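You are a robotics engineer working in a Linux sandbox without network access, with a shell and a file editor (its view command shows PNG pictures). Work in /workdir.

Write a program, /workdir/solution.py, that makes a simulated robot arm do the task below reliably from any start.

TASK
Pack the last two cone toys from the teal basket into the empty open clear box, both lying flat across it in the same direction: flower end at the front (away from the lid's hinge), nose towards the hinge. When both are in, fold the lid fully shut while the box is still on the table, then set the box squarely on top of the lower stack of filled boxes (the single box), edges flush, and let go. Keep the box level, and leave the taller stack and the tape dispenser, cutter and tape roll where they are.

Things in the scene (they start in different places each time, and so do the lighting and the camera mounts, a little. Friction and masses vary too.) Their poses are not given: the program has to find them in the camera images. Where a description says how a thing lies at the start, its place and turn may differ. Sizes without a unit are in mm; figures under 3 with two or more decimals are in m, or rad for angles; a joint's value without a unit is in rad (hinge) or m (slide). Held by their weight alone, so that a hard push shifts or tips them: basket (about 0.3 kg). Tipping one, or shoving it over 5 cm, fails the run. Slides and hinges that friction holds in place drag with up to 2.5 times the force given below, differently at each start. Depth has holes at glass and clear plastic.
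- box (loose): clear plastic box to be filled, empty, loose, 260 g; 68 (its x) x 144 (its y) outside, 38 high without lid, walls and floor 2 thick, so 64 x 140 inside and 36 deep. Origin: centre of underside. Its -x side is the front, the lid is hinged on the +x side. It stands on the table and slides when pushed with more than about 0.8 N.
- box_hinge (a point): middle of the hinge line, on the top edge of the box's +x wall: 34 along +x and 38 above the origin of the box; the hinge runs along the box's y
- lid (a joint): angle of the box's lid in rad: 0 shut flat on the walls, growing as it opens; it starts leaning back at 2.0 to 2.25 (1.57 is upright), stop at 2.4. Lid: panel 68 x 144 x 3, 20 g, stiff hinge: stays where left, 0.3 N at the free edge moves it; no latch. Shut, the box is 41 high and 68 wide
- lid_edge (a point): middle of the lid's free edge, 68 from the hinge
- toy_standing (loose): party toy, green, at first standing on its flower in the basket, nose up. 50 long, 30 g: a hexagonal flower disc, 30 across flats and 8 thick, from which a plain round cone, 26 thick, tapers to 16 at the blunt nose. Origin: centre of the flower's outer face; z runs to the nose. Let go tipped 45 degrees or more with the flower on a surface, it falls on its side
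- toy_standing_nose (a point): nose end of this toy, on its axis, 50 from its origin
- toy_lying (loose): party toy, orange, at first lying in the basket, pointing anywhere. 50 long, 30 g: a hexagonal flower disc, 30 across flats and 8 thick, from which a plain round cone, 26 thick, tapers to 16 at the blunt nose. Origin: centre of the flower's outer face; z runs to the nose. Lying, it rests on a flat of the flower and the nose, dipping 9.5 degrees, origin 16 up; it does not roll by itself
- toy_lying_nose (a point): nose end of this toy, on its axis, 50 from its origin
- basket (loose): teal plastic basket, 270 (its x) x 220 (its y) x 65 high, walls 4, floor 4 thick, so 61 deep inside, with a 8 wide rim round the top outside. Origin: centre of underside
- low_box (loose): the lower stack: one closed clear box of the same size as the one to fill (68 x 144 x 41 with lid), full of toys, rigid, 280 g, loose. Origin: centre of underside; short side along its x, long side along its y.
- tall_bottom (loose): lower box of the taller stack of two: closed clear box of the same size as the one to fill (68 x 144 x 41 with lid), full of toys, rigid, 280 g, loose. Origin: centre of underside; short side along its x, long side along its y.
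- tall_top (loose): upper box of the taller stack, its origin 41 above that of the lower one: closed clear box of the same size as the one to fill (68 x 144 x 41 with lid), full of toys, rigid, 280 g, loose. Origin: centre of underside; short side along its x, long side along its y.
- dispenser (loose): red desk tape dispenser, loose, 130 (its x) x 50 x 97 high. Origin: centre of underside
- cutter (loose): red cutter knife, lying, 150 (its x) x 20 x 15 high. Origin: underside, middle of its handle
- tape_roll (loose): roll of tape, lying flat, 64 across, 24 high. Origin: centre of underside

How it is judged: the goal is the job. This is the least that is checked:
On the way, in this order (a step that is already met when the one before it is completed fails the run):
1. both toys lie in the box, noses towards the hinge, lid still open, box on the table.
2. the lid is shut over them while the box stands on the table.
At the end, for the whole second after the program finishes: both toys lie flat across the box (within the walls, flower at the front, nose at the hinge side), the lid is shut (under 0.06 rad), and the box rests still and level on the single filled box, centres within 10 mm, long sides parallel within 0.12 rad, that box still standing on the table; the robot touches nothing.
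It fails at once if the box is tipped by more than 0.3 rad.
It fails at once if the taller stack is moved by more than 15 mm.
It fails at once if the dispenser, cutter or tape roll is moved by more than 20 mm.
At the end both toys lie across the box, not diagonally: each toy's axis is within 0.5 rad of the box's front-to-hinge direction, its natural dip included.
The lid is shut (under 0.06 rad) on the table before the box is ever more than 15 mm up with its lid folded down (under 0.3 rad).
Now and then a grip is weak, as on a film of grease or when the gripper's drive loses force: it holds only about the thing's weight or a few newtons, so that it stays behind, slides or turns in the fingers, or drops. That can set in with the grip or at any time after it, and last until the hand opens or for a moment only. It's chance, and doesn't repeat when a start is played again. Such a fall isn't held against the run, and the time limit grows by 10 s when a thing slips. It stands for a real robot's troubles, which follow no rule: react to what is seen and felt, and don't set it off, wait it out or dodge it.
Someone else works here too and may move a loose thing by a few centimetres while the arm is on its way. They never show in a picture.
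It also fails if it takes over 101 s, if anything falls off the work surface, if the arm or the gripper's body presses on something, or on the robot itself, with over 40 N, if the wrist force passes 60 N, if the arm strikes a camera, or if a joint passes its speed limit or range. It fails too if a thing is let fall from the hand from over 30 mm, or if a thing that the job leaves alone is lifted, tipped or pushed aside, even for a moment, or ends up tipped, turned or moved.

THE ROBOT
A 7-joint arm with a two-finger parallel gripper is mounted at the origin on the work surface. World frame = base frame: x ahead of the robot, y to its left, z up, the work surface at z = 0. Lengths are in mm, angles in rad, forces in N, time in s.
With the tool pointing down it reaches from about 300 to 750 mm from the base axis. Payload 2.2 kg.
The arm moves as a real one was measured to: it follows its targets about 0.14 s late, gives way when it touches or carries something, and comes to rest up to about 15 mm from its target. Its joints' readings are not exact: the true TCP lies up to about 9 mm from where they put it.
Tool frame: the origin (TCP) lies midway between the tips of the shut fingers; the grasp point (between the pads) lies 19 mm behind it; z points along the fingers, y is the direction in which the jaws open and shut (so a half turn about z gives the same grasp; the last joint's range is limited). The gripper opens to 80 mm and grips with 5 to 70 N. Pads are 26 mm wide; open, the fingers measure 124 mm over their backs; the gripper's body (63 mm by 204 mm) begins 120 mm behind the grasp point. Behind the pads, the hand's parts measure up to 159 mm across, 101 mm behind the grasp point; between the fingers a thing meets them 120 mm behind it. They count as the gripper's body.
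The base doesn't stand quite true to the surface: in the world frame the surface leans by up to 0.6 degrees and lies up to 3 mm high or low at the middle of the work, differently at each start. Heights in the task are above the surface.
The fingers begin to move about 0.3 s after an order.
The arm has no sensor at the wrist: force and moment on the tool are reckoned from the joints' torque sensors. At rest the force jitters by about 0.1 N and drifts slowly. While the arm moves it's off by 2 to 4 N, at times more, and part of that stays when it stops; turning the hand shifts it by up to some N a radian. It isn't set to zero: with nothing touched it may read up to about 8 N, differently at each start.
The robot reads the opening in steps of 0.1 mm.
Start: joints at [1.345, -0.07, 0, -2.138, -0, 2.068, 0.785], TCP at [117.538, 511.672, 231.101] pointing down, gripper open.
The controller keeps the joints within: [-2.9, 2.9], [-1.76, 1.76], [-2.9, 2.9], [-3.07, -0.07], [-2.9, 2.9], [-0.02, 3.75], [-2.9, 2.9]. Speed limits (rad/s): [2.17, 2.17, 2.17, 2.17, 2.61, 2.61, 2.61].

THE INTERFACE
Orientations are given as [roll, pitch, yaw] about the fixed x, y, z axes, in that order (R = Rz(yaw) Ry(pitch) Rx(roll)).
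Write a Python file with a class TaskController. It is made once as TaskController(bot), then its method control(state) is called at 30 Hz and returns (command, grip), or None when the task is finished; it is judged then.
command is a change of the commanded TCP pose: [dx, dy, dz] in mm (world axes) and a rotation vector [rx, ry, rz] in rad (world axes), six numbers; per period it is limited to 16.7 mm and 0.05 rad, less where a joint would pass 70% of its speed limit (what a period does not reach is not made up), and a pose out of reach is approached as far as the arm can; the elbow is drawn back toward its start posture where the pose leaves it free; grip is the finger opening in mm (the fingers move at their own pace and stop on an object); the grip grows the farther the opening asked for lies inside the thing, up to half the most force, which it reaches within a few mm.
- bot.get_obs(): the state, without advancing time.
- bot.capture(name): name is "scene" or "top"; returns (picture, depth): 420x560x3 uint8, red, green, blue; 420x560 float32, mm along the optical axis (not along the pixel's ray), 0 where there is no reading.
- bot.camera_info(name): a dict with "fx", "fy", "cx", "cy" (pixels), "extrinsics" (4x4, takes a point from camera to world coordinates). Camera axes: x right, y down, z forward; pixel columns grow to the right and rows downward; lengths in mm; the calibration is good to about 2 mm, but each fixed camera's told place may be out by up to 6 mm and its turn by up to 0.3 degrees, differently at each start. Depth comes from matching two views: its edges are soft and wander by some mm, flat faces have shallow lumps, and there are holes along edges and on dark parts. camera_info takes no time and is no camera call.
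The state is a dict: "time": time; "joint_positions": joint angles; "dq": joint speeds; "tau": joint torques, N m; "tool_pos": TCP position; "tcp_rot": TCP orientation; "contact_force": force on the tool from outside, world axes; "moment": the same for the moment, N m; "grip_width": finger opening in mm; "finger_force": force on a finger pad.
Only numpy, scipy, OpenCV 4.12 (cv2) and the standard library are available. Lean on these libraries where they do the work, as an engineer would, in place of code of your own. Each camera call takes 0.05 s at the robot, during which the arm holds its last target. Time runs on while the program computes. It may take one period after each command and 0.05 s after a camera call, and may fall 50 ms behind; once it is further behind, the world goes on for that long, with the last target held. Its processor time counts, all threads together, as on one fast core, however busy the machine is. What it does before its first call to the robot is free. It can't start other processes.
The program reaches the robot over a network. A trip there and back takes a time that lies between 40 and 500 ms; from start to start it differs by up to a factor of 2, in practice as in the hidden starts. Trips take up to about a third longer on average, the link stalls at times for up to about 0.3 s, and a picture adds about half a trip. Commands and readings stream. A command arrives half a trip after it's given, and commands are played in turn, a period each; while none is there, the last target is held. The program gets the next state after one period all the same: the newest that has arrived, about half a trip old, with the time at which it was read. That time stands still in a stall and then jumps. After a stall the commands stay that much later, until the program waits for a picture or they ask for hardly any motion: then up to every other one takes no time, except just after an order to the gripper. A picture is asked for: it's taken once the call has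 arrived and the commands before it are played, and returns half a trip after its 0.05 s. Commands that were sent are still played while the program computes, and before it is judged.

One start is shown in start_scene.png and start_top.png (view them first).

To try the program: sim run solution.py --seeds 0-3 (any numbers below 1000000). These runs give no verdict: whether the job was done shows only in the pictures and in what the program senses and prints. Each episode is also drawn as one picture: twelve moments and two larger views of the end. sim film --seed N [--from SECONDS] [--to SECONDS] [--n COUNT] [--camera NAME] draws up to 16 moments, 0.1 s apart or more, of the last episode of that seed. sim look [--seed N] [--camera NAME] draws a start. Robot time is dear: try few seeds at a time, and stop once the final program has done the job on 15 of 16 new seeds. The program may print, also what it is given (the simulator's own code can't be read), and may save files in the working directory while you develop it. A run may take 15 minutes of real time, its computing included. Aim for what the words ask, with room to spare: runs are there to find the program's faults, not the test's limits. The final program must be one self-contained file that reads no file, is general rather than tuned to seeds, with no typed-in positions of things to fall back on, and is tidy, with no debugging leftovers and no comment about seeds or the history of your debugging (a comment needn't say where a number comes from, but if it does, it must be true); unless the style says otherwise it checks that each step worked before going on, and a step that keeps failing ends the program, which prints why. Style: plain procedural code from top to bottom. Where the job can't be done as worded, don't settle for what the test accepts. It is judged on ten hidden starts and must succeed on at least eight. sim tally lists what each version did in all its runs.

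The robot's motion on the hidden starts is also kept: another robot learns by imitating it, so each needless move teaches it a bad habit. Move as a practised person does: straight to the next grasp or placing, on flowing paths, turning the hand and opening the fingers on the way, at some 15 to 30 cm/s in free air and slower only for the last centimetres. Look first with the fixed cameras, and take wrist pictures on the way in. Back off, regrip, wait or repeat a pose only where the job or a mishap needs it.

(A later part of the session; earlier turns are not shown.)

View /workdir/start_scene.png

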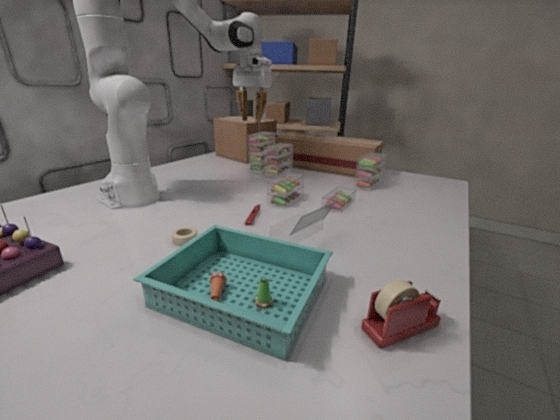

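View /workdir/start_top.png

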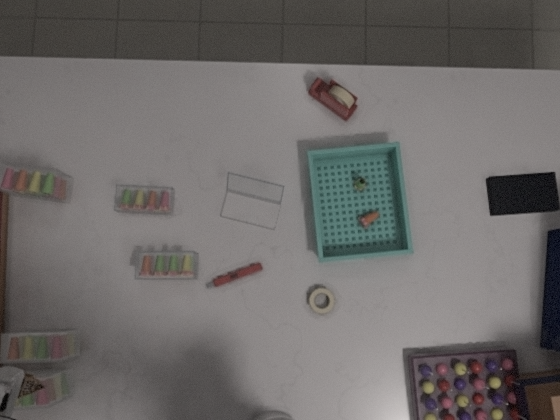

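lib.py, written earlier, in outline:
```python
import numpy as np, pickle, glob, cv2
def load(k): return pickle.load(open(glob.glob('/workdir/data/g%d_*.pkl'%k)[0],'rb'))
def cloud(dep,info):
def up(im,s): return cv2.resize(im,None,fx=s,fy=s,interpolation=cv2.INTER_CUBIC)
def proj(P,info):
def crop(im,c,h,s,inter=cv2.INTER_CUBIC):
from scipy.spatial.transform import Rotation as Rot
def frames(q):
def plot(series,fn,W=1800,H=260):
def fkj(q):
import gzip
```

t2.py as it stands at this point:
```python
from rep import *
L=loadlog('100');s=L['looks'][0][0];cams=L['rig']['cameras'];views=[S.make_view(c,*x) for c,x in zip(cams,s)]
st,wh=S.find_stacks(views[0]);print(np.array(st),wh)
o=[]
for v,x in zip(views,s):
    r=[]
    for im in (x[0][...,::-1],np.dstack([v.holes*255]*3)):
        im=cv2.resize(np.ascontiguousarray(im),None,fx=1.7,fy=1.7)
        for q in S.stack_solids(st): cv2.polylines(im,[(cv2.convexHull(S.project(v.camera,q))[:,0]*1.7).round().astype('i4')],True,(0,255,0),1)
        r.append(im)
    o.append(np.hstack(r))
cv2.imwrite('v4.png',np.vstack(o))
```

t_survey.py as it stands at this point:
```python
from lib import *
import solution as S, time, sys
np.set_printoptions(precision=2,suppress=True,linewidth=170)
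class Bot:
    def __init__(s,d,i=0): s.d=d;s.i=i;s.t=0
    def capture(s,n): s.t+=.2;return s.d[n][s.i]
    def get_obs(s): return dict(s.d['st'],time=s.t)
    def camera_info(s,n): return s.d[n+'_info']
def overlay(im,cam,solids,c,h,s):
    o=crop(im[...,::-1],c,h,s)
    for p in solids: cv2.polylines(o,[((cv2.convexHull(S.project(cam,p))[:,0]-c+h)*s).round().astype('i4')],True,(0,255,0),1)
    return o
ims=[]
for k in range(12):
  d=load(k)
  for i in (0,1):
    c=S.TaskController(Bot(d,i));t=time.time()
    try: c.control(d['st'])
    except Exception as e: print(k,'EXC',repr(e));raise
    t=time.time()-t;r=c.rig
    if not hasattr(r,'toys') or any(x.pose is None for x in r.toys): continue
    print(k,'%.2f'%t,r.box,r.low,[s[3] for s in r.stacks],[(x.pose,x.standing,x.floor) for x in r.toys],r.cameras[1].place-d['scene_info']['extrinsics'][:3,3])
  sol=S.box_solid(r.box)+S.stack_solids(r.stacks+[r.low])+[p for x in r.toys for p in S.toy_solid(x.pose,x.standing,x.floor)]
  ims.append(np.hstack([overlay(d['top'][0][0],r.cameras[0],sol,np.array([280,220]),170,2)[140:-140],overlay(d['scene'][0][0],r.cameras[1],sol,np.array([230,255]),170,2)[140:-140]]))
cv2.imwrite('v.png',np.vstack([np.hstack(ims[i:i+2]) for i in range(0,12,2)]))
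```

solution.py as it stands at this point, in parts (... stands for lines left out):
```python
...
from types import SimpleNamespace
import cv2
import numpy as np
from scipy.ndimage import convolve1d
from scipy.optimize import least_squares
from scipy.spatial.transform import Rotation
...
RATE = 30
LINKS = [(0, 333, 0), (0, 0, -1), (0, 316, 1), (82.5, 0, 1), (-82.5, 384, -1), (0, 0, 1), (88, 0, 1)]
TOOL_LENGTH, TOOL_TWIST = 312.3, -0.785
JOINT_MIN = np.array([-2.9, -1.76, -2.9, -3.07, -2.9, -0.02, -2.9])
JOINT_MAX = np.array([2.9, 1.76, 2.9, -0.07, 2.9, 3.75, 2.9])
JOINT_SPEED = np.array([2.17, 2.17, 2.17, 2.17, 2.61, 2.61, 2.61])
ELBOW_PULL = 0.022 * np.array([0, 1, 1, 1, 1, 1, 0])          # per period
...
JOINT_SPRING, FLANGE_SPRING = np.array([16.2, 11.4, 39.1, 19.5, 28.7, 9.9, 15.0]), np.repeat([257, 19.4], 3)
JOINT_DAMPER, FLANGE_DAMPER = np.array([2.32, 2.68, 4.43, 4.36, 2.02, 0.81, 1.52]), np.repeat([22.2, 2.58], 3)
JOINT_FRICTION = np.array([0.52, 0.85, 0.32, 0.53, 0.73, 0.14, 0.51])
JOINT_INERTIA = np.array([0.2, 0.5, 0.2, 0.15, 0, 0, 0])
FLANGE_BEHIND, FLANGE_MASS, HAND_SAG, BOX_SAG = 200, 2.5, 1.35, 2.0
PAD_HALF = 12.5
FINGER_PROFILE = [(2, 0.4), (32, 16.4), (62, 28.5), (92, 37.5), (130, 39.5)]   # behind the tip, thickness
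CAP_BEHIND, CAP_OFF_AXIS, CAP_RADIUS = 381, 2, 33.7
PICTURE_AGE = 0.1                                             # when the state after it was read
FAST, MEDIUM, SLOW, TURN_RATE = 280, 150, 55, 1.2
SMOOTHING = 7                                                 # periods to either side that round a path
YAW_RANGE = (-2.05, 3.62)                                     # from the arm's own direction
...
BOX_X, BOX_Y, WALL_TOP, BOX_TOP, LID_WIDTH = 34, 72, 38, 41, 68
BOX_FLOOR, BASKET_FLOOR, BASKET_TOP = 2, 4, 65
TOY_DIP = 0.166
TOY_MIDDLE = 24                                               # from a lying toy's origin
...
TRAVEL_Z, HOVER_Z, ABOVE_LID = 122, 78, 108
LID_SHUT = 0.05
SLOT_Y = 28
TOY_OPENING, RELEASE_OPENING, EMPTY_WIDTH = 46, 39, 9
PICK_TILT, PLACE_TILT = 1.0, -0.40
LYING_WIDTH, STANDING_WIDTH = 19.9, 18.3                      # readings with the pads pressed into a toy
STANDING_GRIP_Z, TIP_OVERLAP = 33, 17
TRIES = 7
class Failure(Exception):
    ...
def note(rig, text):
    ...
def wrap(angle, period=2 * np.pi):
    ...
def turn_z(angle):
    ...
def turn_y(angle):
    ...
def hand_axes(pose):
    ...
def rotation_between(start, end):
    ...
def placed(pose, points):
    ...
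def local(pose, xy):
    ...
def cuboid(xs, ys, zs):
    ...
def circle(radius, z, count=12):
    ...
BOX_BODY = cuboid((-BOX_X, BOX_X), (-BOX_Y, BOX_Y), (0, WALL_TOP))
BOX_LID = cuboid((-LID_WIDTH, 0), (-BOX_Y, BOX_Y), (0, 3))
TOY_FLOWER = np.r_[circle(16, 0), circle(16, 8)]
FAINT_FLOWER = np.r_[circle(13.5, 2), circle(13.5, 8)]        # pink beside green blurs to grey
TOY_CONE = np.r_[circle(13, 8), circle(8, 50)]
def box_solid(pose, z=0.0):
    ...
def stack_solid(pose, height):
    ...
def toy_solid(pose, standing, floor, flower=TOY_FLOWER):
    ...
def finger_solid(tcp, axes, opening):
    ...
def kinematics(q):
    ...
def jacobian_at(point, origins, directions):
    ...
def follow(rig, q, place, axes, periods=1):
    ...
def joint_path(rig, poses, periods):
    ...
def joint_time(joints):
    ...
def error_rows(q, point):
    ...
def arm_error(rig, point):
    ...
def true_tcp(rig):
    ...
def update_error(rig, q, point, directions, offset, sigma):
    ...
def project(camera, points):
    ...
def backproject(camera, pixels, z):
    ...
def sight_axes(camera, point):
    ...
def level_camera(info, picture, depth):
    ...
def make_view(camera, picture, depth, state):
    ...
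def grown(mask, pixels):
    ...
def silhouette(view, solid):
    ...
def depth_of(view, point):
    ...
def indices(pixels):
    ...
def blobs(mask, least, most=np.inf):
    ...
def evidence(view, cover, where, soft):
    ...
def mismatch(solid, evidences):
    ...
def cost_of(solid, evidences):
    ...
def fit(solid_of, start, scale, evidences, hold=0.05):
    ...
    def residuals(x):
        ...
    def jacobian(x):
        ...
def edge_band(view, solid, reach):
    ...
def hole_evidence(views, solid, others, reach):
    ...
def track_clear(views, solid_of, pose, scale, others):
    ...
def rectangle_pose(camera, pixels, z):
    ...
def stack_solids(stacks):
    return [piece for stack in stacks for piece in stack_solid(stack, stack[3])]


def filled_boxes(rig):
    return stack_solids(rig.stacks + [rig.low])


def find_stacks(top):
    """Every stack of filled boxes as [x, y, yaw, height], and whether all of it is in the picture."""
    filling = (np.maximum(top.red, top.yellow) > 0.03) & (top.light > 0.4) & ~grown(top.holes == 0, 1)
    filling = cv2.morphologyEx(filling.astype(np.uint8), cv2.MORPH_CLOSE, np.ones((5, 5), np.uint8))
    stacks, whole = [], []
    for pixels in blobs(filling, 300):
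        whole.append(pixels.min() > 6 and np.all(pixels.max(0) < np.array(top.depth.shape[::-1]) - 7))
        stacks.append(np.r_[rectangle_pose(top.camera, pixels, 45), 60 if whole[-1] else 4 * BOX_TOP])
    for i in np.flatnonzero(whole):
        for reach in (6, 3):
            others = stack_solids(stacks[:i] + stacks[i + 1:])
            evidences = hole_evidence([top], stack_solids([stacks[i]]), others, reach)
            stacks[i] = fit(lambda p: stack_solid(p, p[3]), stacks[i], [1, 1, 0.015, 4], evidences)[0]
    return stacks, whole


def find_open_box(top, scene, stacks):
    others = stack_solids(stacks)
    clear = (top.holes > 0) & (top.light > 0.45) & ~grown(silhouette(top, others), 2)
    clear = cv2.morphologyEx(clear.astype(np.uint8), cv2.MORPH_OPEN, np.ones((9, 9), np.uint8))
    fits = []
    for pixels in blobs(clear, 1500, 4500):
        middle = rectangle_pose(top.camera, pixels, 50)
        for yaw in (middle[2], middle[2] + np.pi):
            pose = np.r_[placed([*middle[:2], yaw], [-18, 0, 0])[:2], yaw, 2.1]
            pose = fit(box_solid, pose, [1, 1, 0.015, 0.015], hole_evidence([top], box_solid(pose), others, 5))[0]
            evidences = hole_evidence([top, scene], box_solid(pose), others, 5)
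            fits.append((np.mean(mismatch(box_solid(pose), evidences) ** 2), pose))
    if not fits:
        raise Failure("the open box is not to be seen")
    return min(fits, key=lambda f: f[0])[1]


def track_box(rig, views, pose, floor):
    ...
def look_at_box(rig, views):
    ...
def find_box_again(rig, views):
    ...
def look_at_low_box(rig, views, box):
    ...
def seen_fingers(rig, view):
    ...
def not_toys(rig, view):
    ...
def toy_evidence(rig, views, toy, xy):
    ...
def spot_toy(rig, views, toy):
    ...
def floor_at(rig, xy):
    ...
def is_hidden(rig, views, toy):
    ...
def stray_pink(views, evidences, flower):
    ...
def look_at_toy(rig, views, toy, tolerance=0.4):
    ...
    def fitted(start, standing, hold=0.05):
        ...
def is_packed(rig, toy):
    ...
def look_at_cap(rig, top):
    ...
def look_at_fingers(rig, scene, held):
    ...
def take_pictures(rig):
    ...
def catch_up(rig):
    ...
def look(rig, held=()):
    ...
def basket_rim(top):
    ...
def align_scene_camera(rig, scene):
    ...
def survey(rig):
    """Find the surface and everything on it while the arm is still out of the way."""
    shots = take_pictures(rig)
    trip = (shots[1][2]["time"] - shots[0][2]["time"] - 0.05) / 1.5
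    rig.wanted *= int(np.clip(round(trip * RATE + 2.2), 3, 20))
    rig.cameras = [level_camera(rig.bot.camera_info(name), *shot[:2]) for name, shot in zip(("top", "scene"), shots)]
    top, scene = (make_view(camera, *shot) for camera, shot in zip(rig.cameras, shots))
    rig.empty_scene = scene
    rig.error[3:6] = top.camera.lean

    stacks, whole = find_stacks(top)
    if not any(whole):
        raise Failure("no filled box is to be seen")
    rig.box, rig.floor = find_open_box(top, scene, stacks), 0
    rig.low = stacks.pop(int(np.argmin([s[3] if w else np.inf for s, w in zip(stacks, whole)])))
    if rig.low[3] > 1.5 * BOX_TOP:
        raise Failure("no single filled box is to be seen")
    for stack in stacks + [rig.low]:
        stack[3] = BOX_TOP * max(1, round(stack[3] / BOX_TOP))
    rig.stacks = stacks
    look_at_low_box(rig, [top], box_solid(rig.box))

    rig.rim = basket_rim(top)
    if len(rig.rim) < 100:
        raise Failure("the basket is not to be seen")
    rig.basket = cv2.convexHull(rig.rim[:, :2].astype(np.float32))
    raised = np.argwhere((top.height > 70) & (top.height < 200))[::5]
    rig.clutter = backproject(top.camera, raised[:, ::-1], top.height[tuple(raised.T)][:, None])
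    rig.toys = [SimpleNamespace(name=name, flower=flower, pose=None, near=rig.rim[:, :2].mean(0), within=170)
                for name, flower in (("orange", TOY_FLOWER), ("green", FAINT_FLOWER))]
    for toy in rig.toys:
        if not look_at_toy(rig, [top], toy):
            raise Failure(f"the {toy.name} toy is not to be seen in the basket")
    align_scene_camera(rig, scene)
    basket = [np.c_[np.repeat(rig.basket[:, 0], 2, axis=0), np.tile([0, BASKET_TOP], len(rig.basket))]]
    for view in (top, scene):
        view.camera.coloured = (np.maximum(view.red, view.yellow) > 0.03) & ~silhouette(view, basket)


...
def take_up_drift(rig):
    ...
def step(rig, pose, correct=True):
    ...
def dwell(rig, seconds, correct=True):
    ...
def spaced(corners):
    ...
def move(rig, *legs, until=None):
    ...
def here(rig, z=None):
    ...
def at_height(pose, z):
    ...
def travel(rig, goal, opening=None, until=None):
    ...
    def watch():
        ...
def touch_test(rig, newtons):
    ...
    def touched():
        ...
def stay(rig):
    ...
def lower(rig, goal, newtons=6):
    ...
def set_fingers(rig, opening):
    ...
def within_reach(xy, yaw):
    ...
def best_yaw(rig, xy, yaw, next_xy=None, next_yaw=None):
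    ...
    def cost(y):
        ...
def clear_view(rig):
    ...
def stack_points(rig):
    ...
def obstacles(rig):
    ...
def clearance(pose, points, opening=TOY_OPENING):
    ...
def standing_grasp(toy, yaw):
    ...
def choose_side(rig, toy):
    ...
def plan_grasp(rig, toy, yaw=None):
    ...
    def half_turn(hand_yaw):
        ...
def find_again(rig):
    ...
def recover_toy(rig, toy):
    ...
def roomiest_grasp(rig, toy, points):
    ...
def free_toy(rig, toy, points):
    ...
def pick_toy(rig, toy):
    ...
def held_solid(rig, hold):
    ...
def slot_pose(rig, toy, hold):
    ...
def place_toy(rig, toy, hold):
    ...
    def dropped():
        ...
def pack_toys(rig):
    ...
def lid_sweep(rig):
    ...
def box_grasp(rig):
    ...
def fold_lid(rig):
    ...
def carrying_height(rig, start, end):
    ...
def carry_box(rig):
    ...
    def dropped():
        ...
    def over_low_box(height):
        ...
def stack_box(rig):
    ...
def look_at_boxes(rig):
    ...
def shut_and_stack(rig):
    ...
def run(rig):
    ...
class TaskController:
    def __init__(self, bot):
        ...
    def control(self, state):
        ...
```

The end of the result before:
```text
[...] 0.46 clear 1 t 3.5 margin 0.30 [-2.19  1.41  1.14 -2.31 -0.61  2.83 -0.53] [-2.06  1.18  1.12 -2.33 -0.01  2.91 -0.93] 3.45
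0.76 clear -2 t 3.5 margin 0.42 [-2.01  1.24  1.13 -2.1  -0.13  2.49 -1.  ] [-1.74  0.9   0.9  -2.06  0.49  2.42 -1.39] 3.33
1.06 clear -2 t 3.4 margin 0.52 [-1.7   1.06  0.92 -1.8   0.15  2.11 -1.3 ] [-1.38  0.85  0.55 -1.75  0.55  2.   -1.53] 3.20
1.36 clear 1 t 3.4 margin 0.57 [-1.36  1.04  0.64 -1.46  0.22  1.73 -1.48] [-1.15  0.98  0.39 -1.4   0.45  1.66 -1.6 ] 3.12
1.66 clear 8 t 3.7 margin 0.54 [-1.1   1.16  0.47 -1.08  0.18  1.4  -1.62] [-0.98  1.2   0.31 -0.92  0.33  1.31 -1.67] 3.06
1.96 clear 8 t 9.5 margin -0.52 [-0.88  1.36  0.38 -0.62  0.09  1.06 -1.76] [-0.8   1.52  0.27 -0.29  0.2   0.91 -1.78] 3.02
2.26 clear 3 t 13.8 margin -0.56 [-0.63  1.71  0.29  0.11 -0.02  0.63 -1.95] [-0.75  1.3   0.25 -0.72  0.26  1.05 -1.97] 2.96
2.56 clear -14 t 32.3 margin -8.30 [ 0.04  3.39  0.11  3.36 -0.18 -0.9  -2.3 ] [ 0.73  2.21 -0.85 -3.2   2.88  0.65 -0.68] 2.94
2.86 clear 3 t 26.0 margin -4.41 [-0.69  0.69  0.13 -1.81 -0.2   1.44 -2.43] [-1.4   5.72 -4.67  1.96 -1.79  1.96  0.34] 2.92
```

```bash
cd /workdir && cat > grab2.py <<'P'
import pickle, os, gzip
class TaskController:
    def __init__(s,bot): s.bot=bot
    def control(s,st):
        b=s.bot; d={'st':st}
        for n in ('top','scene'):
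            d[n+'_info']=b.camera_info(n); d[n]=[b.capture(n)]
        k='%d_%d'%tuple(d['top_info']['extrinsics'][:2,3]*10)
        os.makedirs('/workdir/starts',exist_ok=True)
        pickle.dump(d,open('/workdir/starts/%s.pkl'%k,'wb'));print(k)
        return None
P
sim run grab2.py --seeds 20-59 | grep -c "ran"; ls starts | wc -l
python3 - <<'P'
from lib import *
for k in range(12): pickle.dump(load(k),open('starts/old%d.pkl'%k,'wb'))
for k in range(100,106):
    L=loadlog(k);s=L['looks'][0][0]
    pickle.dump({'st':dict(s[0][2],time=0),'top':[s[0][:2]],'scene':[s[1][:2]],'top_info':L['info']['top'],'scene_info':L['info']['scene']},open('starts/v%d.pkl'%k,'wb'))
P
cat > t_s2.py <<'P'
from lib import *
import solution as S, time, sys, os
np.set_printoptions(precision=2,suppress=True,linewidth=170)
class Bot:
    def __init__(s,d,i=0): s.d=d;s.i=i;s.t=0
    def capture(s,n): s.t+=.2;return s.d[n][s.i]
    def get_obs(s): return dict(s.d['st'],time=s.t)
    def camera_info(s,n): return s.d[n+'_info']
def starts():
    for f in sorted(glob.glob('starts/*.pkl')): yield os.path.basename(f)[:-4],pickle.load(open(f,'rb'))
if __name__=='__main__':
  ims=[]
  for k,d in starts():
    c=S.TaskController(Bot(d));t=time.time();o=c.control(d['st']);t=time.time()-t;r=c.rig
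    if o is None: print(k,'FAILED');continue
    print(k,'%.2f'%t,r.box,r.low,[int(s[3]) for s in r.stacks],[(x.pose,x.standing,x.floor) for x in r.toys])
    sol=S.box_solid(r.box)+S.stack_solids(r.stacks+[r.low])+[p for x in r.toys for p in S.toy_solid(x.pose,x.standing,x.floor)]
    c=np.array([280,225]);h=190;s=1.3;o=crop(d['top'][0][0][...,::-1],c,h,s)
    for p in sol: cv2.polylines(o,[((cv2.convexHull(S.project(r.cameras[0],p))[:,0]-c+h)*s).round().astype('i4')],True,(0,255,0),1)
    o=o[110:-110].copy();cv2.putText(o,k,(5,15),0,.5,(0,0,255));ims.append(o)
  while len(ims)%20: ims.append(ims[0]*0)
  for j in range(0,len(ims),20): cv2.imwrite('w%d.png'%(j//20),np.vstack([np.hstack(ims[i:i+4]) for i in range(j,j+20,4)]))
P
python3 t_s2.py
```

```text
40
40
3488_134 0.26 [ 610.4  -107.9    -0.34    2.07] [615.66 335.09   0.39  41.  ] [164, 82, 164, 164] [(array([ 511.55, -366.93,    2.79]), False, 4), (array([ 425.98, -342.49,    0.  ]), True, 4)]
  0.0 s  giving up: the green toy is not to be seen in the basket
3490_108 FAILED
3519_139 0.23 [500.43 -30.53   0.34   2.06] [683.72 192.95  -0.11  41.  ] [164, 82, 123, 1394] [(array([ 475.78, -290.82,    4.3 ]), False, 4), (array([ 359.43, -267.89,    0.  ]), True, 4)]
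3522_294 0.26 [632.21 -43.62  -0.39   2.1 ] [621.29 181.47   0.06  41.  ] [164, 82, 123, 164] [(array([ 365.62, -382.5 ,    3.57]), False, 4), (array([ 508.43, -388.06,    0.  ]), True, 4)]
3565_-39 0.22 [584.85  79.11   0.23   2.18] [539.35 282.65  -0.26  41.  ] [82, 164, 123, 164] [(array([ 395.67, -189.25,    1.13]), False, 4), (array([ 498.4 , -173.31,    0.  ]), True, 4)]
3568_84 0.19 [523.46  -9.1   -0.01   2.06] [576.11 231.19   0.09  41.  ] [164, 82, 123, 164] [(array([ 446.35, -273.95,   -0.13]), False, 4), (array([ 534.92, -276.49,    0.  ]), True, 4)]
3582_-13 0.20 [637.15  16.5    0.17   2.24] [511.58 289.61   0.23  41.  ] [82, 164, 123, 164] [(array([ 432.76, -226.07,    0.88]), False, 4), (array([ 525.43, -248.91,    0.  ]), True, 4)]
3606_227 0.19 [570.12  24.89   0.04   2.02] [395.12 185.36  -0.22  41.  ] [164, 82, 164, 164] [(array([ 401.83, -242.97,    1.16]), False, 4), (array([ 502.54, -296.32,    0.  ]), True, 4)]
3625_-15 0.21 [627.46  84.22   0.39   2.02] [444.6  395.11   0.37  41.  ] [164, 82, 123, 164] [(array([ 419.15, -388.53,    3.49]), False, 4), (array([ 561.11, -365.57,    0.  ]), True, 4)]
3631_152 0.21 [651.31  43.2    0.27   2.01] [621.69 325.    -0.26  41.  ] [164, 82, 164, 246] [(array([ 510.81, -239.04,    2.6 ]), False, 4), (array([ 419.62, -260.72,    0.  ]), True, 4)]
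3633_337 0.19 [478.81  -8.59  -0.34   2.18] [555.91 348.22  -0.03  41.  ] [164, 82, 123, 164] [(array([ 660.97, -213.65,    1.26]), False, 4), (array([ 539.15, -249.02,    0.  ]), True, 4)]
3647_140 0.23 [599.56 -27.05  -0.12   2.07] [521.25 354.72   0.39  41.  ] [164, 82, 123, 164] [(array([ 532.17, -363.89,    5.48]), False, 4), (array([ 405.4 , -315.17,    0.  ]), True, 4)]
3663_11 0.20 [519.77  10.91   0.14   2.21] [418.74 339.64   0.18  41.  ] [82, 164, 123, 164] [(array([ 420.95, -203.03,    2.27]), False, 4), (array([ 549.42, -201.43,    0.  ]), True, 4)]
3664_123 0.21 [521.85 137.57   0.4    2.03] [660.42 217.49  -0.04  41.  ] [164, 82, 123, 164] [(array([ 450.58, -171.1 ,    1.27]), False, 4), (array([ 553.54, -176.47,    0.  ]), True, 4)]
3666_-258 0.20 [504.75  61.48  -0.46   2.03] [392.99 232.85  -0.23  41.  ] [82, 164, 123, 164] [(array([ 610.82, -314.22,    0.73]), False, 4), (array([ 476.1 , -324.83,    0.  ]), True, 4)]
3690_174 0.22 [609.71 -44.38  -0.2    2.17] [578.88 375.74  -0.2   41.  ] [164, 82, 123, 164] [(array([ 560.4 , -336.83,    5.31]), False, 4), (array([ 427.66, -321.59,    0.  ]), True, 4)]
3691_-282 0.20 [600.16  90.96   0.23   2.22] [559.95 390.38   0.33  41.  ] [82, 123, 123, 164] [(array([ 543.32, -262.47,    4.85]), False, 4), (array([ 657.02, -259.11,    0.  ]), True, 4)]
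3702_38 0.21 [623.86 109.82   0.32   2.03] [585.57 383.85   0.1   41.  ] [164, 82, 123, 164] [(array([ 468.31, -183.12,    0.37]), False, 4), (array([ 555.11, -165.22,    0.  ]), True, 4)]
3709_160 0.19 [478.52 127.6   -0.07   2.03] [672.78 230.83  -0.12  41.  ] [164, 82, 123, 164] [(array([ 538.32, -285.25,    0.01]), False, 4), (array([ 391.39, -272.56,    0.  ]), True, 4)]
3711_-44 0.21 [536.01  21.01   0.37   2.19] [517.7  405.63   0.23  41.  ] [164, 82, 123, 164] [(array([ 447.57, -310.46,    2.36]), False, 4), (array([ 357.68, -301.22,    0.  ]), True, 4)]
3721_85 0.21 [476.05  14.38   0.21   2.18] [513.94 204.49  -0.14  41.  ] [164, 82, 123, 164] [(array([ 411.29, -298.66,    3.69]), False, 4), (array([ 546.63, -272.07,    0.  ]), True, 4)]
3730_170 0.19 [555.94  79.99   0.25   2.22] [439.08 336.89   0.34  41.  ] [82, 164, 123, 164] [(array([ 533.39, -322.82,    5.83]), False, 4), (array([ 403.14, -331.56,    0.  ]), True, 4)]
3736_138 0.30 [627.14  23.81  -0.12   2.12] [399.03 222.19   0.03  41.  ] [164, 82, 123, 205] [(array([ 376.7 , -349.63,    0.37]), False, 4), (array([ 471.01, -379.21,    0.  ]), True, 4)]
3755_-18 0.22 [543.09   0.85  -0.42   2.13] [473.17 297.83   0.35  41.  ] [82, 123, 123, 164] [(array([ 468.09, -220.84,    1.97]), False, 4), (array([ 370.74, -230.55,    0.  ]), True, 4)]
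3755_327 0.18 [479.02 -37.65  -0.06   2.  ] [585.92 248.1    0.25  41.  ] [164, 82, 164, 164] [(array([ 407.74, -312.81,    4.72]), False, 4), (array([ 513.77, -309.66,    0.  ]), True, 4)]
3790_162 0.23 [583.63 -55.02   0.09   2.2 ] [354.75 400.82   0.44  41.  ] [82, 164, 123, 164] [(array([ 440.98, -320.16,    3.6 ]), False, 4), (array([ 576.92, -330.13,    0.  ]), True, 4)]
3803_262 0.21 [ 556.3  -110.16   -0.15    2.1 ] [516.94 303.48   0.33  41.  ] [164, 164, 164] [(array([ 376.66, -275.68,    1.46]), False, 4), (array([ 483.81, -345.44,    0.  ]), True, 4)]
  0.0 s  giving up: no single filled box is to be seen
3811_-98 FAILED
3826_-13 0.17 [454.95  81.17   0.05   2.23] [470.93 375.35   0.13  41.  ] [82, 164, 164, 164] [(array([ 544.32, -280.41,    2.43]), False, 4), (array([ 445.64, -288.11,    0.  ]), True, 4)]
3874_49 0.20 [565.46  22.89  -0.03   2.1 ] [617.69 201.14  -0.26  41.  ] [164, 82, 123, 164] [(array([ 564.67, -319.06,    0.54]), False, 4), (array([ 432.15, -306.39,    0.  ]), True, 4)]
3895_32 0.22 [625.36  36.84  -0.22   2.18] [427.34 218.02   0.16  41.  ] [82, 164, 123, 164] [(array([ 589.15, -216.42,    1.81]), False, 4), (array([ 473.47, -240.84,    0.  ]), True, 4)]
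3897_209 0.18 [586.11 -21.17  -0.12   2.12] [527.23 392.54  -0.13  41.  ] [82, 164, 164, 164] [(array([ 565.54, -270.63,    5.67]), False, 4), (array([ 422.3 , -262.68,    0.  ]), True, 4)]
3900_-36 0.20 [631.05  75.54   0.01   2.04] [554.36 313.82   0.08  41.  ] [164, 82, 123, 164] [(array([ 634.31, -280.23,    0.66]), False, 4), (array([ 500.67, -304.52,    0.  ]), True, 4)]
3907_-193 0.19 [492.16 -10.71  -0.02   2.23] [654.26 284.29  -0.23  41.  ] [164, 82, 164, 164] [(array([ 528.51, -327.6 ,    5.63]), False, 4), (array([ 396.32, -318.59,    0.  ]), True, 4)]
3910_242 0.22 [612.12  -9.62  -0.12   2.21] [543.36 336.56   0.15  41.  ] [82, 164, 123, 205] [(array([ 511.96, -346.51,    5.39]), False, 4), (array([ 611.84, -305.54,    0.  ]), True, 4)]
3923_81 0.18 [506.87  16.43   0.17   2.18] [596.04 221.82   0.04  41.  ] [164, 82, 164, 164] [(array([ 530.19, -263.94,    5.38]), False, 4), (array([ 610.35, -210.42,    0.  ]), True, 4)]
3929_100 0.22 [519.42  96.99   0.61   2.24] [547.98 397.07   0.4   41.  ] [164, 82, 123, 205] [(array([ 375.44, -292.61,    1.19]), False, 4), (array([ 466.55, -336.72,    0.  ]), True, 4)]
3936_45 0.21 [637.75 -56.03   0.33   2.  ] [550.46 270.24  -0.19  41.  ] [164, 82, 123, 164] [(array([ 455.41, -255.19,    3.44]), False, 4), (array([ 360.31, -236.33,    0.  ]), True, 4)]
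3971_294 0.23 [619.05 -67.46  -0.51   2.05] [426.39 394.35   0.2   41.  ] [164, 82, 164, 164] [(array([ 517.94, -310.57,    1.02]), False, 4), (array([ 615.59, -321.6 ,    0.  ]), True, 4)]
3974_86 0.18 [458.99  41.62   0.12   2.1 ] [470.49 265.25  -0.41  41.  ] [164, 82, 164, 164] [(array([ 668.19, -187.2 ,   -0.07]), False, 4), (array([ 524.54, -198.18,    0.  ]), True, 4)]
old0 0.18 [503.57 114.04   0.09   2.12] [648.87 256.24  -0.    41.  ] [164, 82, 164, 164] [(array([ 463.56, -217.07,    3.21]), False, 4), (array([ 371.38, -217.82,    0.  ]), True, 4)]
old1 0.24 [577.16   0.66   0.46   2.23] [606.99 292.16   0.28  41.  ] [123, 82, 123, 164] [(array([ 627.62, -233.38,   -0.21]), False, 4), (array([ 490.77, -217.14,    0.  ]), True, 4)]
old10 0.20 [540.89  86.32   0.23   2.18] [609.05 373.27   0.08  41.  ] [164, 82, 164, 164] [(array([ 570.23, -314.69,    5.08]), False, 4), (array([ 450.36, -248.58,    0.  ]), True, 4)]
old11 0.19 [454.83  56.91   0.23   2.13] [525.49 356.09  -0.02  41.  ] [123, 82, 123, 164] [(array([ 547.79, -275.51,   -0.02]), False, 4), (array([ 625.56, -272.17,    0.  ]), True, 4)]
old2 0.20 [648.89  17.23  -0.03   2.17] [554.28 230.45   0.11  41.  ] [164, 82, 164, 164] [(array([ 543.71, -221.39,    4.25]), False, 4), (array([ 437.99, -216.79,    0.  ]), True, 4)]
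old3 0.20 [641.8  -36.41   0.04   2.13] [399.76 301.33   0.03  41.  ] [82, 164, 123, 164] [(array([ 546.5 , -327.49,   -0.04]), False, 4), (array([ 414.66, -320.5 ,    0.  ]), True, 4)]
old4 0.21 [485.66  35.06   0.15   2.1 ] [505.46 227.21   0.06  41.  ] [82, 164, 123, 164] [(array([ 501.41, -180.26,    0.44]), False, 4), (array([ 371.6 , -225.29,    0.  ]), True, 4)]
old5 0.21 [519.85  45.62   0.21   2.19] [649.03 178.75  -0.22  41.  ] [164, 82, 123, 164] [(array([ 586.67, -212.83,    4.94]), False, 4), (array([ 473.29, -202.86,    0.  ]), True, 4)]
old6 0.17 [555.4   86.18   0.15   2.12] [497.59 278.    -0.14  41.  ] [164, 82, 164, 164] [(array([ 443.33, -207.06,    4.73]), False, 4), (array([ 554.19, -183.99,    0.  ]), True, 4)]
old7 0.21 [508.61  55.89  -0.31   2.14] [621.54 303.31   0.06  41.  ] [164, 82, 164, 123] [(array([ 432.21, -370.32,    4.72]), False, 4), (array([ 555.63, -348.83,    0.  ]), True, 4)]
old8 0.18 [605.28   6.61  -0.23   2.05] [496.78 344.13   0.35  41.  ] [164, 82, 164, 164] [(array([ 384.8 , -232.17,    2.18]), False, 4), (array([ 516.51, -238.12,    0.  ]), True, 4)]
old9 0.24 [497.56 -36.56  -0.06   2.17] [569.26 368.    -0.04  41.  ] [164, 82, 123, 164] [(array([ 475.63, -366.49,    3.48]), False, 4), (array([ 623.11, -352.89,    0.  ]), True, 4)]
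  0.0 s  giving up: no single filled box is to be seen
v100 FAILED
v101 0.21 [597.09 148.06  -0.15   2.09] [606.08 356.57  -0.11  41.  ] [164, 82, 123, 164] [(array([ 611.4 , -235.53,    1.31]), False, 4), (array([ 506.6 , -298.48,    0.  ]), True, 4)]
v102 0.20 [546.85  47.24   0.53   2.04] [574.89 292.65   0.09  41.  ] [82, 164, 123, 164] [(array([ 545.05, -284.02,    5.33]), False, 4), (array([ 417.25, -267.35,    0.  ]), True, 4)]
v103 0.22 [559.97  48.05   0.14   2.02] [554.64 332.31  -0.32  41.  ] [82, 164, 123, 164] [(array([ 445.06, -167.26,    1.6 ]), False, 4), (array([ 563.57, -186.76,    0.  ]), True, 4)]
v104 0.20 [501.23  26.45   0.31   2.07] [595.27 371.24   0.21  41.  ] [164, 82, 164, 164] [(array([ 553.99, -222.29,    0.4 ]), False, 4), (array([ 637.5 , -212.55,    0.  ]), True, 4)]
v105 0.23 [577.25 -19.61   0.08   2.11] [529.17 203.28  -0.08  41.  ] [82, 164, 123, 164] [(array([ 627.38, -241.89,    1.54]), False, 4), (array([ 514.35, -269.35,    0.  ]), True, 4)]
```

```bash
cd /workdir && cat > t2.py <<'P'
from t_s2 import *
o=[]
for k in ('3490_108','3811_-98','3803_262','3519_139'):
    d=pickle.load(open('starts/%s.pkl'%k,'rb'));cam=S.level_camera(d['top_info'],*d['top'][0]);v=S.make_view(cam,*d['top'][0],d['st'])
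    col=np.maximum(v.red,v.yellow)
    m=np.dstack([v.holes*120,(col>0.03)*255,(v.light>.4)*60]).astype('u1')
    o.append(np.hstack([up(d['top'][0][0][...,::-1],1.6),up(m,1.6)])[130:])
cv2.imwrite('v.png',np.vstack(o))
P
python3 t2.py
```

View /workdir/v.png

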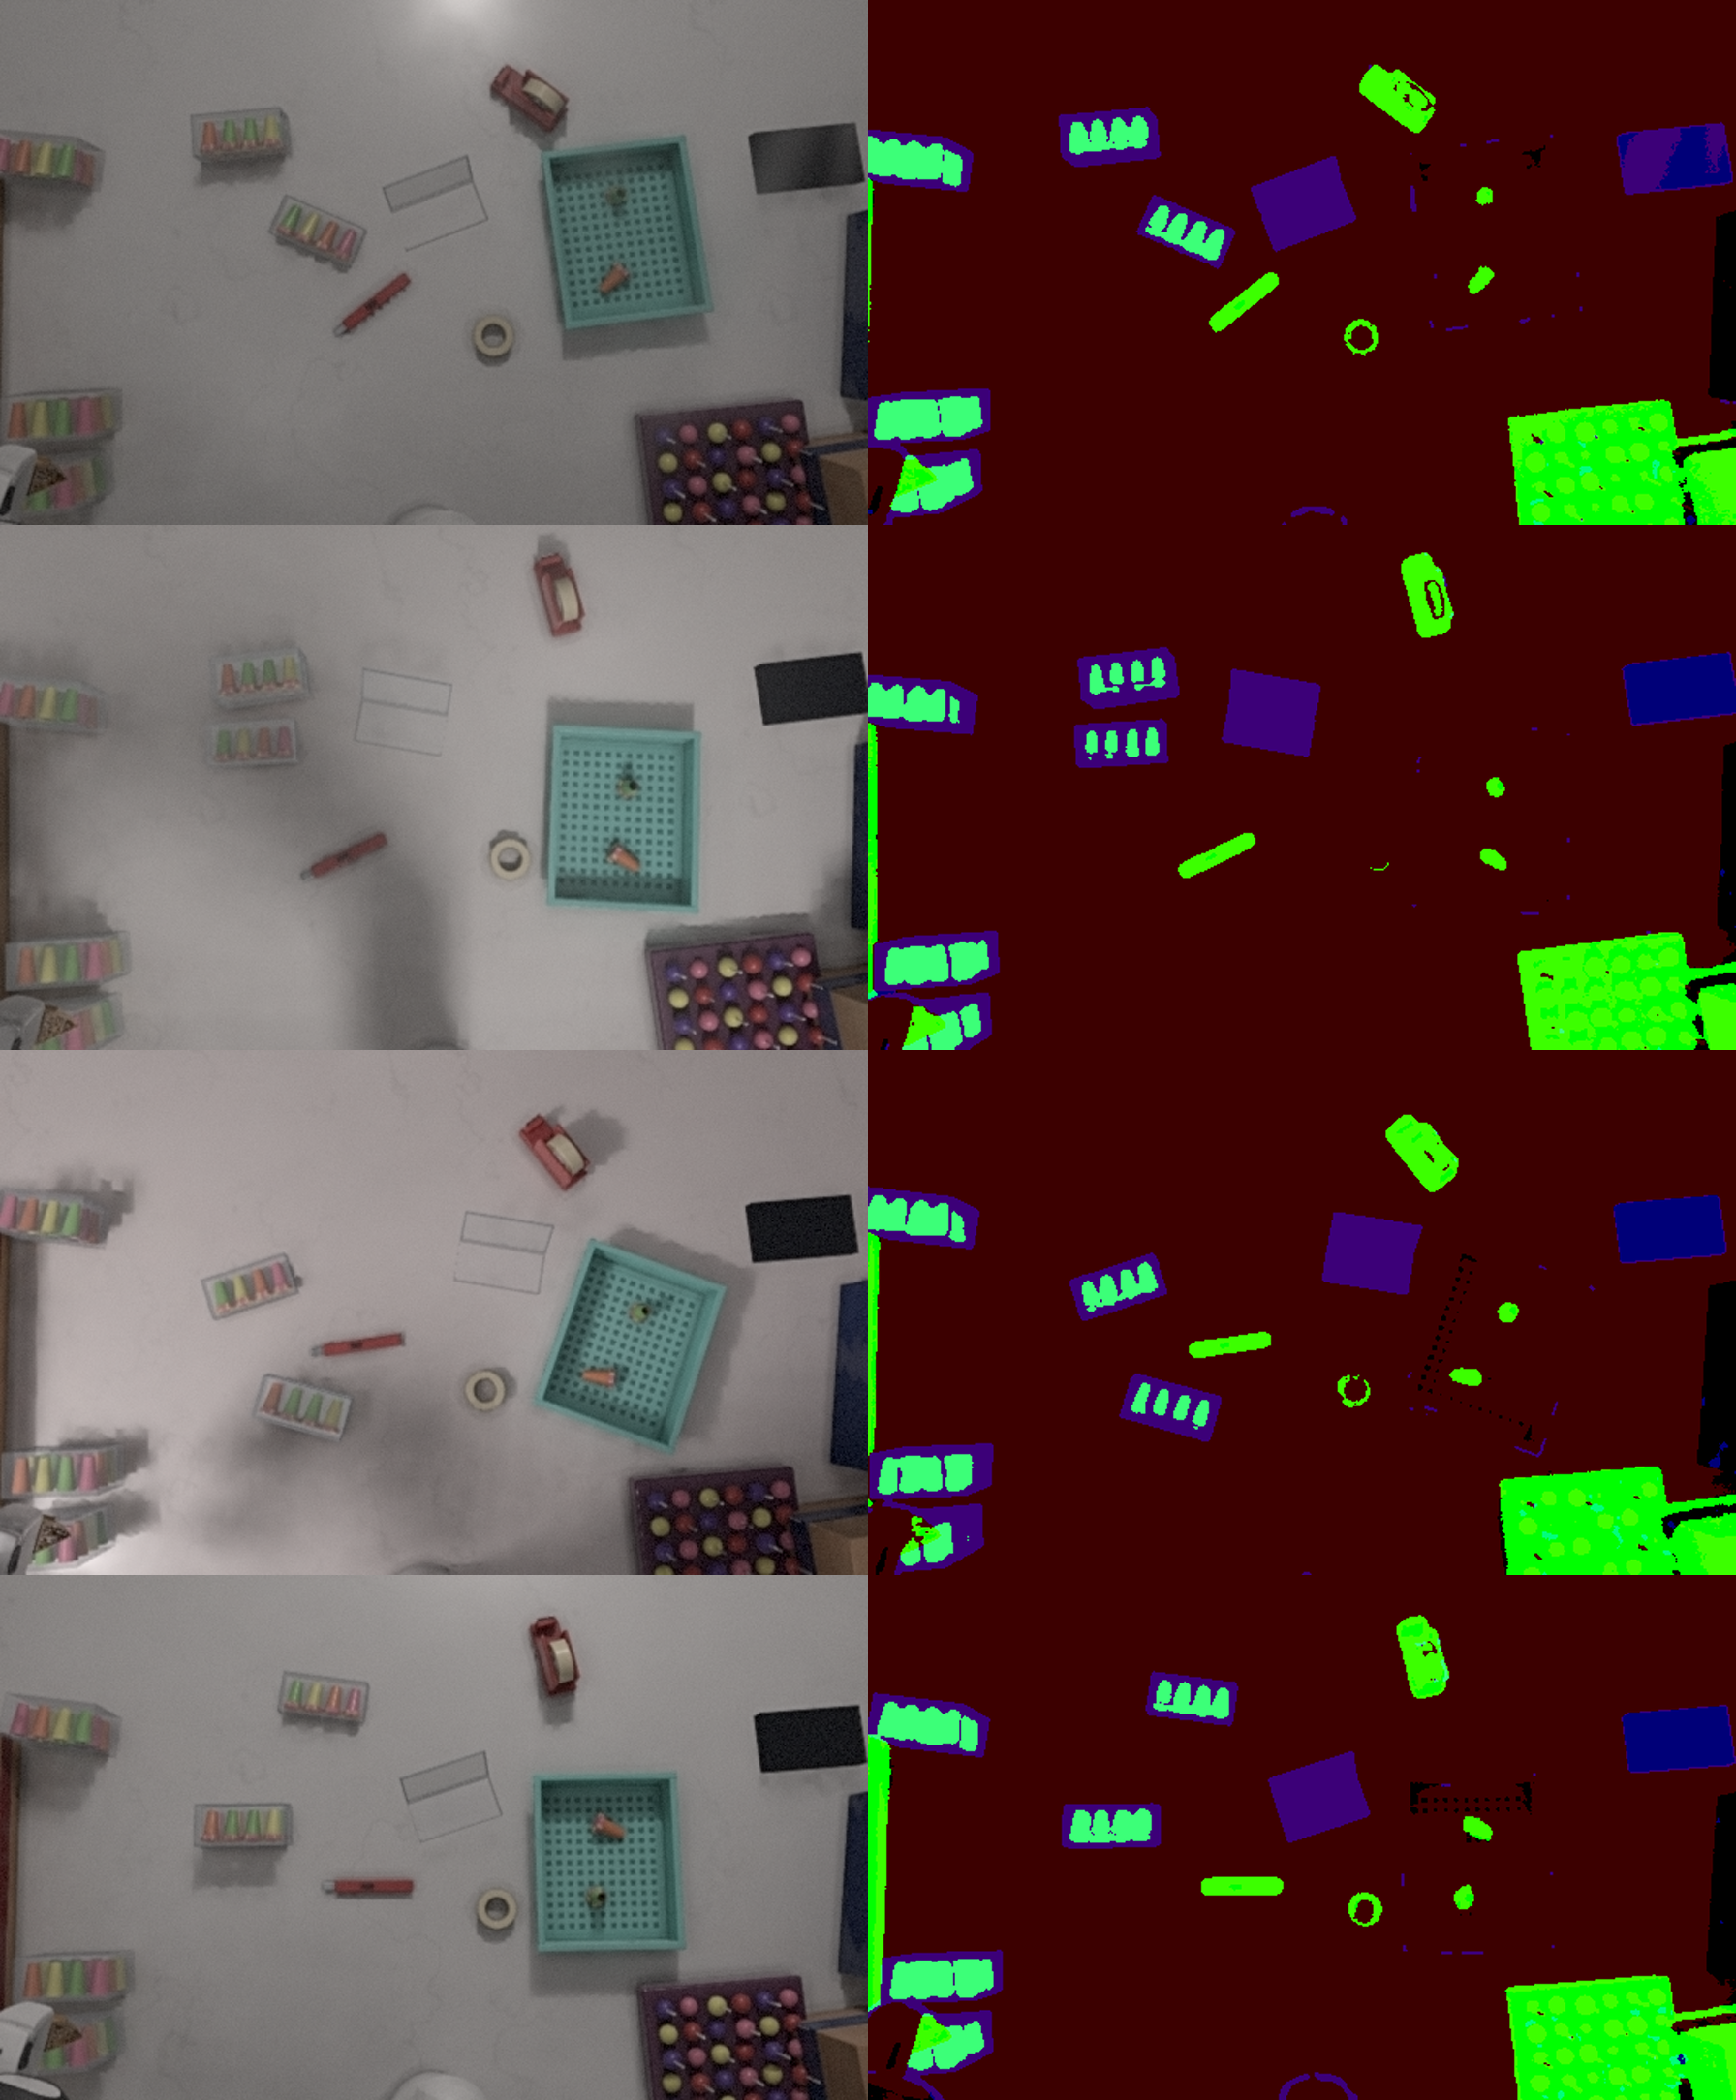

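```bash
cd /workdir && python3 - <<'P'
s=open('solution.py').read()
def rep(a,b):
    global s
    assert s.count(a)==1,a
    s=s.replace(a,b)
rep(s[s.index('def find_stacks'):s.index('def find_open_box')],'''def find_stacks(top):
    """Every stack of filled boxes as [x, y, yaw, height].  One that is only partly seen counts as high."""
    clear = ~grown(top.holes == 0, 1)
    filling = (np.maximum(top.red, top.yellow) > 0.025) & (top.light > 0.35) & clear
    filling = cv2.morphologyEx(filling.astype(np.uint8), cv2.MORPH_CLOSE, np.ones((11, 11), np.uint8)) & clear
    patches = blobs(filling, 200)
    stacks = [np.r_[rectangle_pose(top.camera, pixels, 45), 4 * BOX_TOP] for pixels in patches]
    for i, pixels in enumerate(patches):
        if pixels.min() <= 6 or np.any(pixels.max(0) >= np.array(top.depth.shape[::-1]) - 7):
            continue
        stack, others = np.r_[stacks[i][:3], 60], stack_solids(stacks[:i] + stacks[i + 1:])
        for reach in (6, 3):
            evidences = hole_evidence([top], stack_solids([stack]), others, reach)
            stack, cost = fit(lambda p: stack_solid(p, p[3]), stack, [1, 1, 0.015, 4], evidences)
        count = len(evidences[0][1])
        DBG.append((stack[3],count,cost/max(count,1)))
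        if count > 400 and cost < 0.05 * count:
            stacks[i] = np.r_[stack[:3], BOX_TOP * np.clip(round(stack[3] / BOX_TOP), 1, 4)]
    return stacks


''')
rep(s[s.index('    stacks, whole = find_stacks(top)'):s.index('    look_at_low_box(rig, [top], box_solid(rig.box))')],'''    stacks = sorted(find_stacks(top), key=lambda stack: stack[3])
    if not stacks or stacks[0][3] > BOX_TOP:
        raise Failure("no single filled box is to be seen")
    rig.low, rig.stacks = stacks[0], stacks[1:]
    rig.box, rig.floor = find_open_box(top, scene, stacks), 0
''')
open('solution.py','w').write(s)
P
cat > t4.py <<'P'
from t_s2 import *
S.DBG=[]
ol=S.look_at_toy;res=[]
def lt(rig,views,toy,tolerance=.4):
    import copy
    v=views[0]
    cone=((v.red > 0.055) & (v.yellow > 0.012) & (v.red < 6 * v.yellow)) if toy.name=='orange' else (v.yellow > 0.05) & (v.red < -0.015) & (v.red > -1.2 * v.yellow)
    a=[len(p) for p in S.blobs(cone & ~S.not_toys(rig,v),3) if np.linalg.norm(S.backproject(v.camera,p.mean(0),22)[0,:2]-toy.near)<170]
    t=next((t for t in (.1,.15,.2,.25,.3,.4,.6,.9) if ol(rig,views,copy.deepcopy(toy),t)),None)
    res.append((a,t));return ol(rig,views,toy,tolerance)
S.look_at_toy=lt
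for k,d in starts():
    S.DBG.clear();res.clear();c=S.TaskController(Bot(d));o=c.control(d['st'])
    print(k,' '.join('%.0f/%d/%.3f'%x for x in sorted(S.DBG)),res)
P
python3 t4.py
```

```text
3488_134 41/1337/0.017 73/1086/0.023 [([103], 0.1), ([70], 0.1)]
  0.0 s  giving up: the green toy is not to be seen in the basket
3490_108 36/1321/0.019 85/1152/0.021 160/767/0.021 [([99], 0.1), ([], None)]
3519_139 39/1159/0.019 80/1113/0.035 125/839/0.022 175/732/0.193 [([105], 0.1), ([88], 0.1)]
3522_294 40/1033/0.020 78/1140/0.020 123/862/0.019 160/728/0.021 [([92], 0.1), ([65], 0.1)]
3565_-39 39/1263/0.018 86/1244/0.020 122/1046/0.020 [([109], 0.1), ([39], 0.1)]
3568_84 42/1144/0.019 85/1220/0.024 123/945/0.017 [([105], 0.1), ([94], 0.1)]
3582_-13 40/1099/0.018 84/1398/0.020 123/935/0.018 [([108], 0.1), ([63], 0.1)]
3606_227 38/1262/0.018 78/1209/0.026 [([116], 0.1), ([90], 0.1)]
3625_-15 41/1378/0.017 86/1185/0.018 125/936/0.018 [([119], 0.1), ([83], 0.1)]
3631_152 41/1313/0.017 76/1155/0.023 170/813/0.218 [([96], 0.1), ([63], 0.1)]
3633_337 41/1047/0.021 75/1174/0.021 124/995/0.018 [([100], 0.1), ([85], 0.1)]
3647_140 38/1232/0.017 70/1272/0.019 118/811/0.019 161/751/0.016 [([97], 0.1), ([103], 0.1)]
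3663_11 40/1169/0.019 79/1088/0.022 124/869/0.018 [([117], 0.1), ([75], 0.1)]
3664_123 41/1101/0.020 86/1171/0.023 124/990/0.018 162/764/0.019 [([89], 0.1), ([44], 0.1)]
3666_-258 39/1237/0.018 85/1341/0.021 121/887/0.019 [([109], 0.1), ([78], 0.1)]
3690_174 40/1247/0.018 84/1258/0.025 124/915/0.019 163/742/0.020 [([92], 0.1), ([82], 0.1)]
3691_-282 42/1293/0.017 80/1288/0.019 123/956/0.021 [([80], 0.1), ([60], 0.1)]
3702_38 40/1188/0.020 72/1365/0.017 124/908/0.020 [([107], 0.1), ([79], 0.1)]
3709_160 41/1035/0.018 83/1181/0.020 122/948/0.019 162/798/0.017 [([86], 0.1), ([39], 0.1)]
3711_-44 40/1247/0.018 75/1272/0.019 122/989/0.018 161/721/0.018 [([89], 0.1), ([47], 0.1)]
3721_85 44/1142/0.019 83/1264/0.031 127/965/0.020 164/772/0.017 [([107], 0.1), ([85], 0.1)]
3730_170 41/1301/0.017 86/1363/0.025 122/996/0.022 [([98], 0.1), ([95], 0.1)]
3736_138 38/977/0.018 80/1202/0.022 122/925/0.018 312/791/0.224 [([112], 0.1), ([73], 0.1)]
3755_-18 41/1210/0.017 80/1186/0.022 124/913/0.018 [([114], 0.1), ([75], 0.1)]
3755_327 38/1241/0.018 77/1098/0.022 163/662/0.019 [([56], 0.1), ([25], 0.1)]
3790_162 41/1385/0.017 79/1218/0.019 127/857/0.021 [([105], 0.1), ([81], 0.1)]
3803_262 41/1290/0.018 83/1344/0.026 [([116], 0.1), ([87], 0.1)]
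3811_-98 40/1071/0.021 88/1136/0.024 123/923/0.021 [([91], 0.1), ([36], 0.1)]
3826_-13 39/1187/0.020 78/1322/0.022 [([117], 0.1), ([105], 0.1)]
3874_49 42/1259/0.017 81/1110/0.017 122/1049/0.020 [([110], 0.1), ([89], 0.1)]
3895_32 41/1226/0.018 87/1236/0.023 124/940/0.020 [([103], 0.1), ([78], 0.1)]
3897_209 40/1225/0.018 80/1335/0.021 [([94], 0.1), ([70], 0.1)]
3900_-36 41/1147/0.019 84/1152/0.023 122/988/0.020 [([94], 0.1), ([75], 0.1)]
3907_-193 42/1270/0.018 82/1189/0.021 [([105], 0.1), ([69], 0.1)]
3910_242 41/1118/0.019 84/1104/0.024 124/904/0.023 164/749/0.239 [([74], 0.1), ([68], 0.1)]
3923_81 44/1055/0.020 89/1252/0.018 [([84], 0.1), ([81], 0.1)]
3929_100 41/1346/0.017 92/1178/0.022 123/935/0.019 [([103], 0.1), ([68], 0.1)]
3936_45 41/1249/0.018 78/1261/0.021 124/1022/0.018 164/867/0.019 [([112], 0.1), ([98], 0.1)]
3971_294 41/1277/0.019 86/1346/0.021 [([108], 0.1), ([74], 0.1)]
3974_86 39/1246/0.017 80/1235/0.023 [([80], 0.1), ([57], 0.1)]
old0 41/1032/0.011 89/1208/0.021 [([103], 0.1), ([54], 0.1)]
old1 41/1250/0.018 86/1118/0.023 123/1229/0.019 126/958/0.019 165/781/0.019 [([67], 0.1), ([57], 0.1)]
old10 40/1003/0.021 84/1140/0.024 160/755/0.230 [([87], 0.1), ([72], 0.1)]
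old11 41/1013/0.020 83/1114/0.023 123/1101/0.020 123/949/0.022 [([89], 0.1), ([81], 0.1)]
old2 40/913/0.021 82/1270/0.022 161/715/0.022 [([88], 0.1), ([79], 0.1)]
old3 45/876/0.015 80/1274/0.019 121/909/0.022 250/814/0.221 [([102], 0.1), ([98], 0.1)]
old4 41/1099/0.020 82/1086/0.023 123/926/0.020 [([104], 0.1), ([88], 0.1)]
  0.0 s  giving up: no single filled box is to be seen
old5 41/1122/0.051 86/1363/0.018 120/950/0.018 164/822/0.016 []
old6 41/1152/0.020 81/1207/0.027 [([96], 0.1), ([82], 0.1)]
old7 40/1106/0.017 80/1289/0.017 296/817/0.257 [([91], 0.1), ([67], 0.1)]
old8 40/1332/0.018 88/1135/0.020 [([107], 0.1), ([53], 0.1)]
old9 38/1049/0.019 82/1248/0.023 120/817/0.018 [([123], 0.1), ([87], 0.1)]
v100 39/1270/0.019 82/1200/0.025 [([64], 0.1), ([62], 0.1)]
v101 40/1161/0.018 81/1272/0.018 124/995/0.018 174/887/0.224 [([97], 0.1), ([69], 0.1)]
v102 41/1150/0.019 75/1361/0.016 121/906/0.017 [([78], 0.1), ([44], 0.1)]
v103 41/1301/0.017 80/1161/0.021 126/997/0.021 163/888/0.016 [([103], 0.1), ([77], 0.1)]
v104 42/1218/0.019 83/1260/0.021 [([116], 0.1), ([73], 0.1)]
v105 38/1149/0.019 81/1367/0.019 123/948/0.020 1380/850/0.081 [([105], 0.1), ([73], 0.1)]
```

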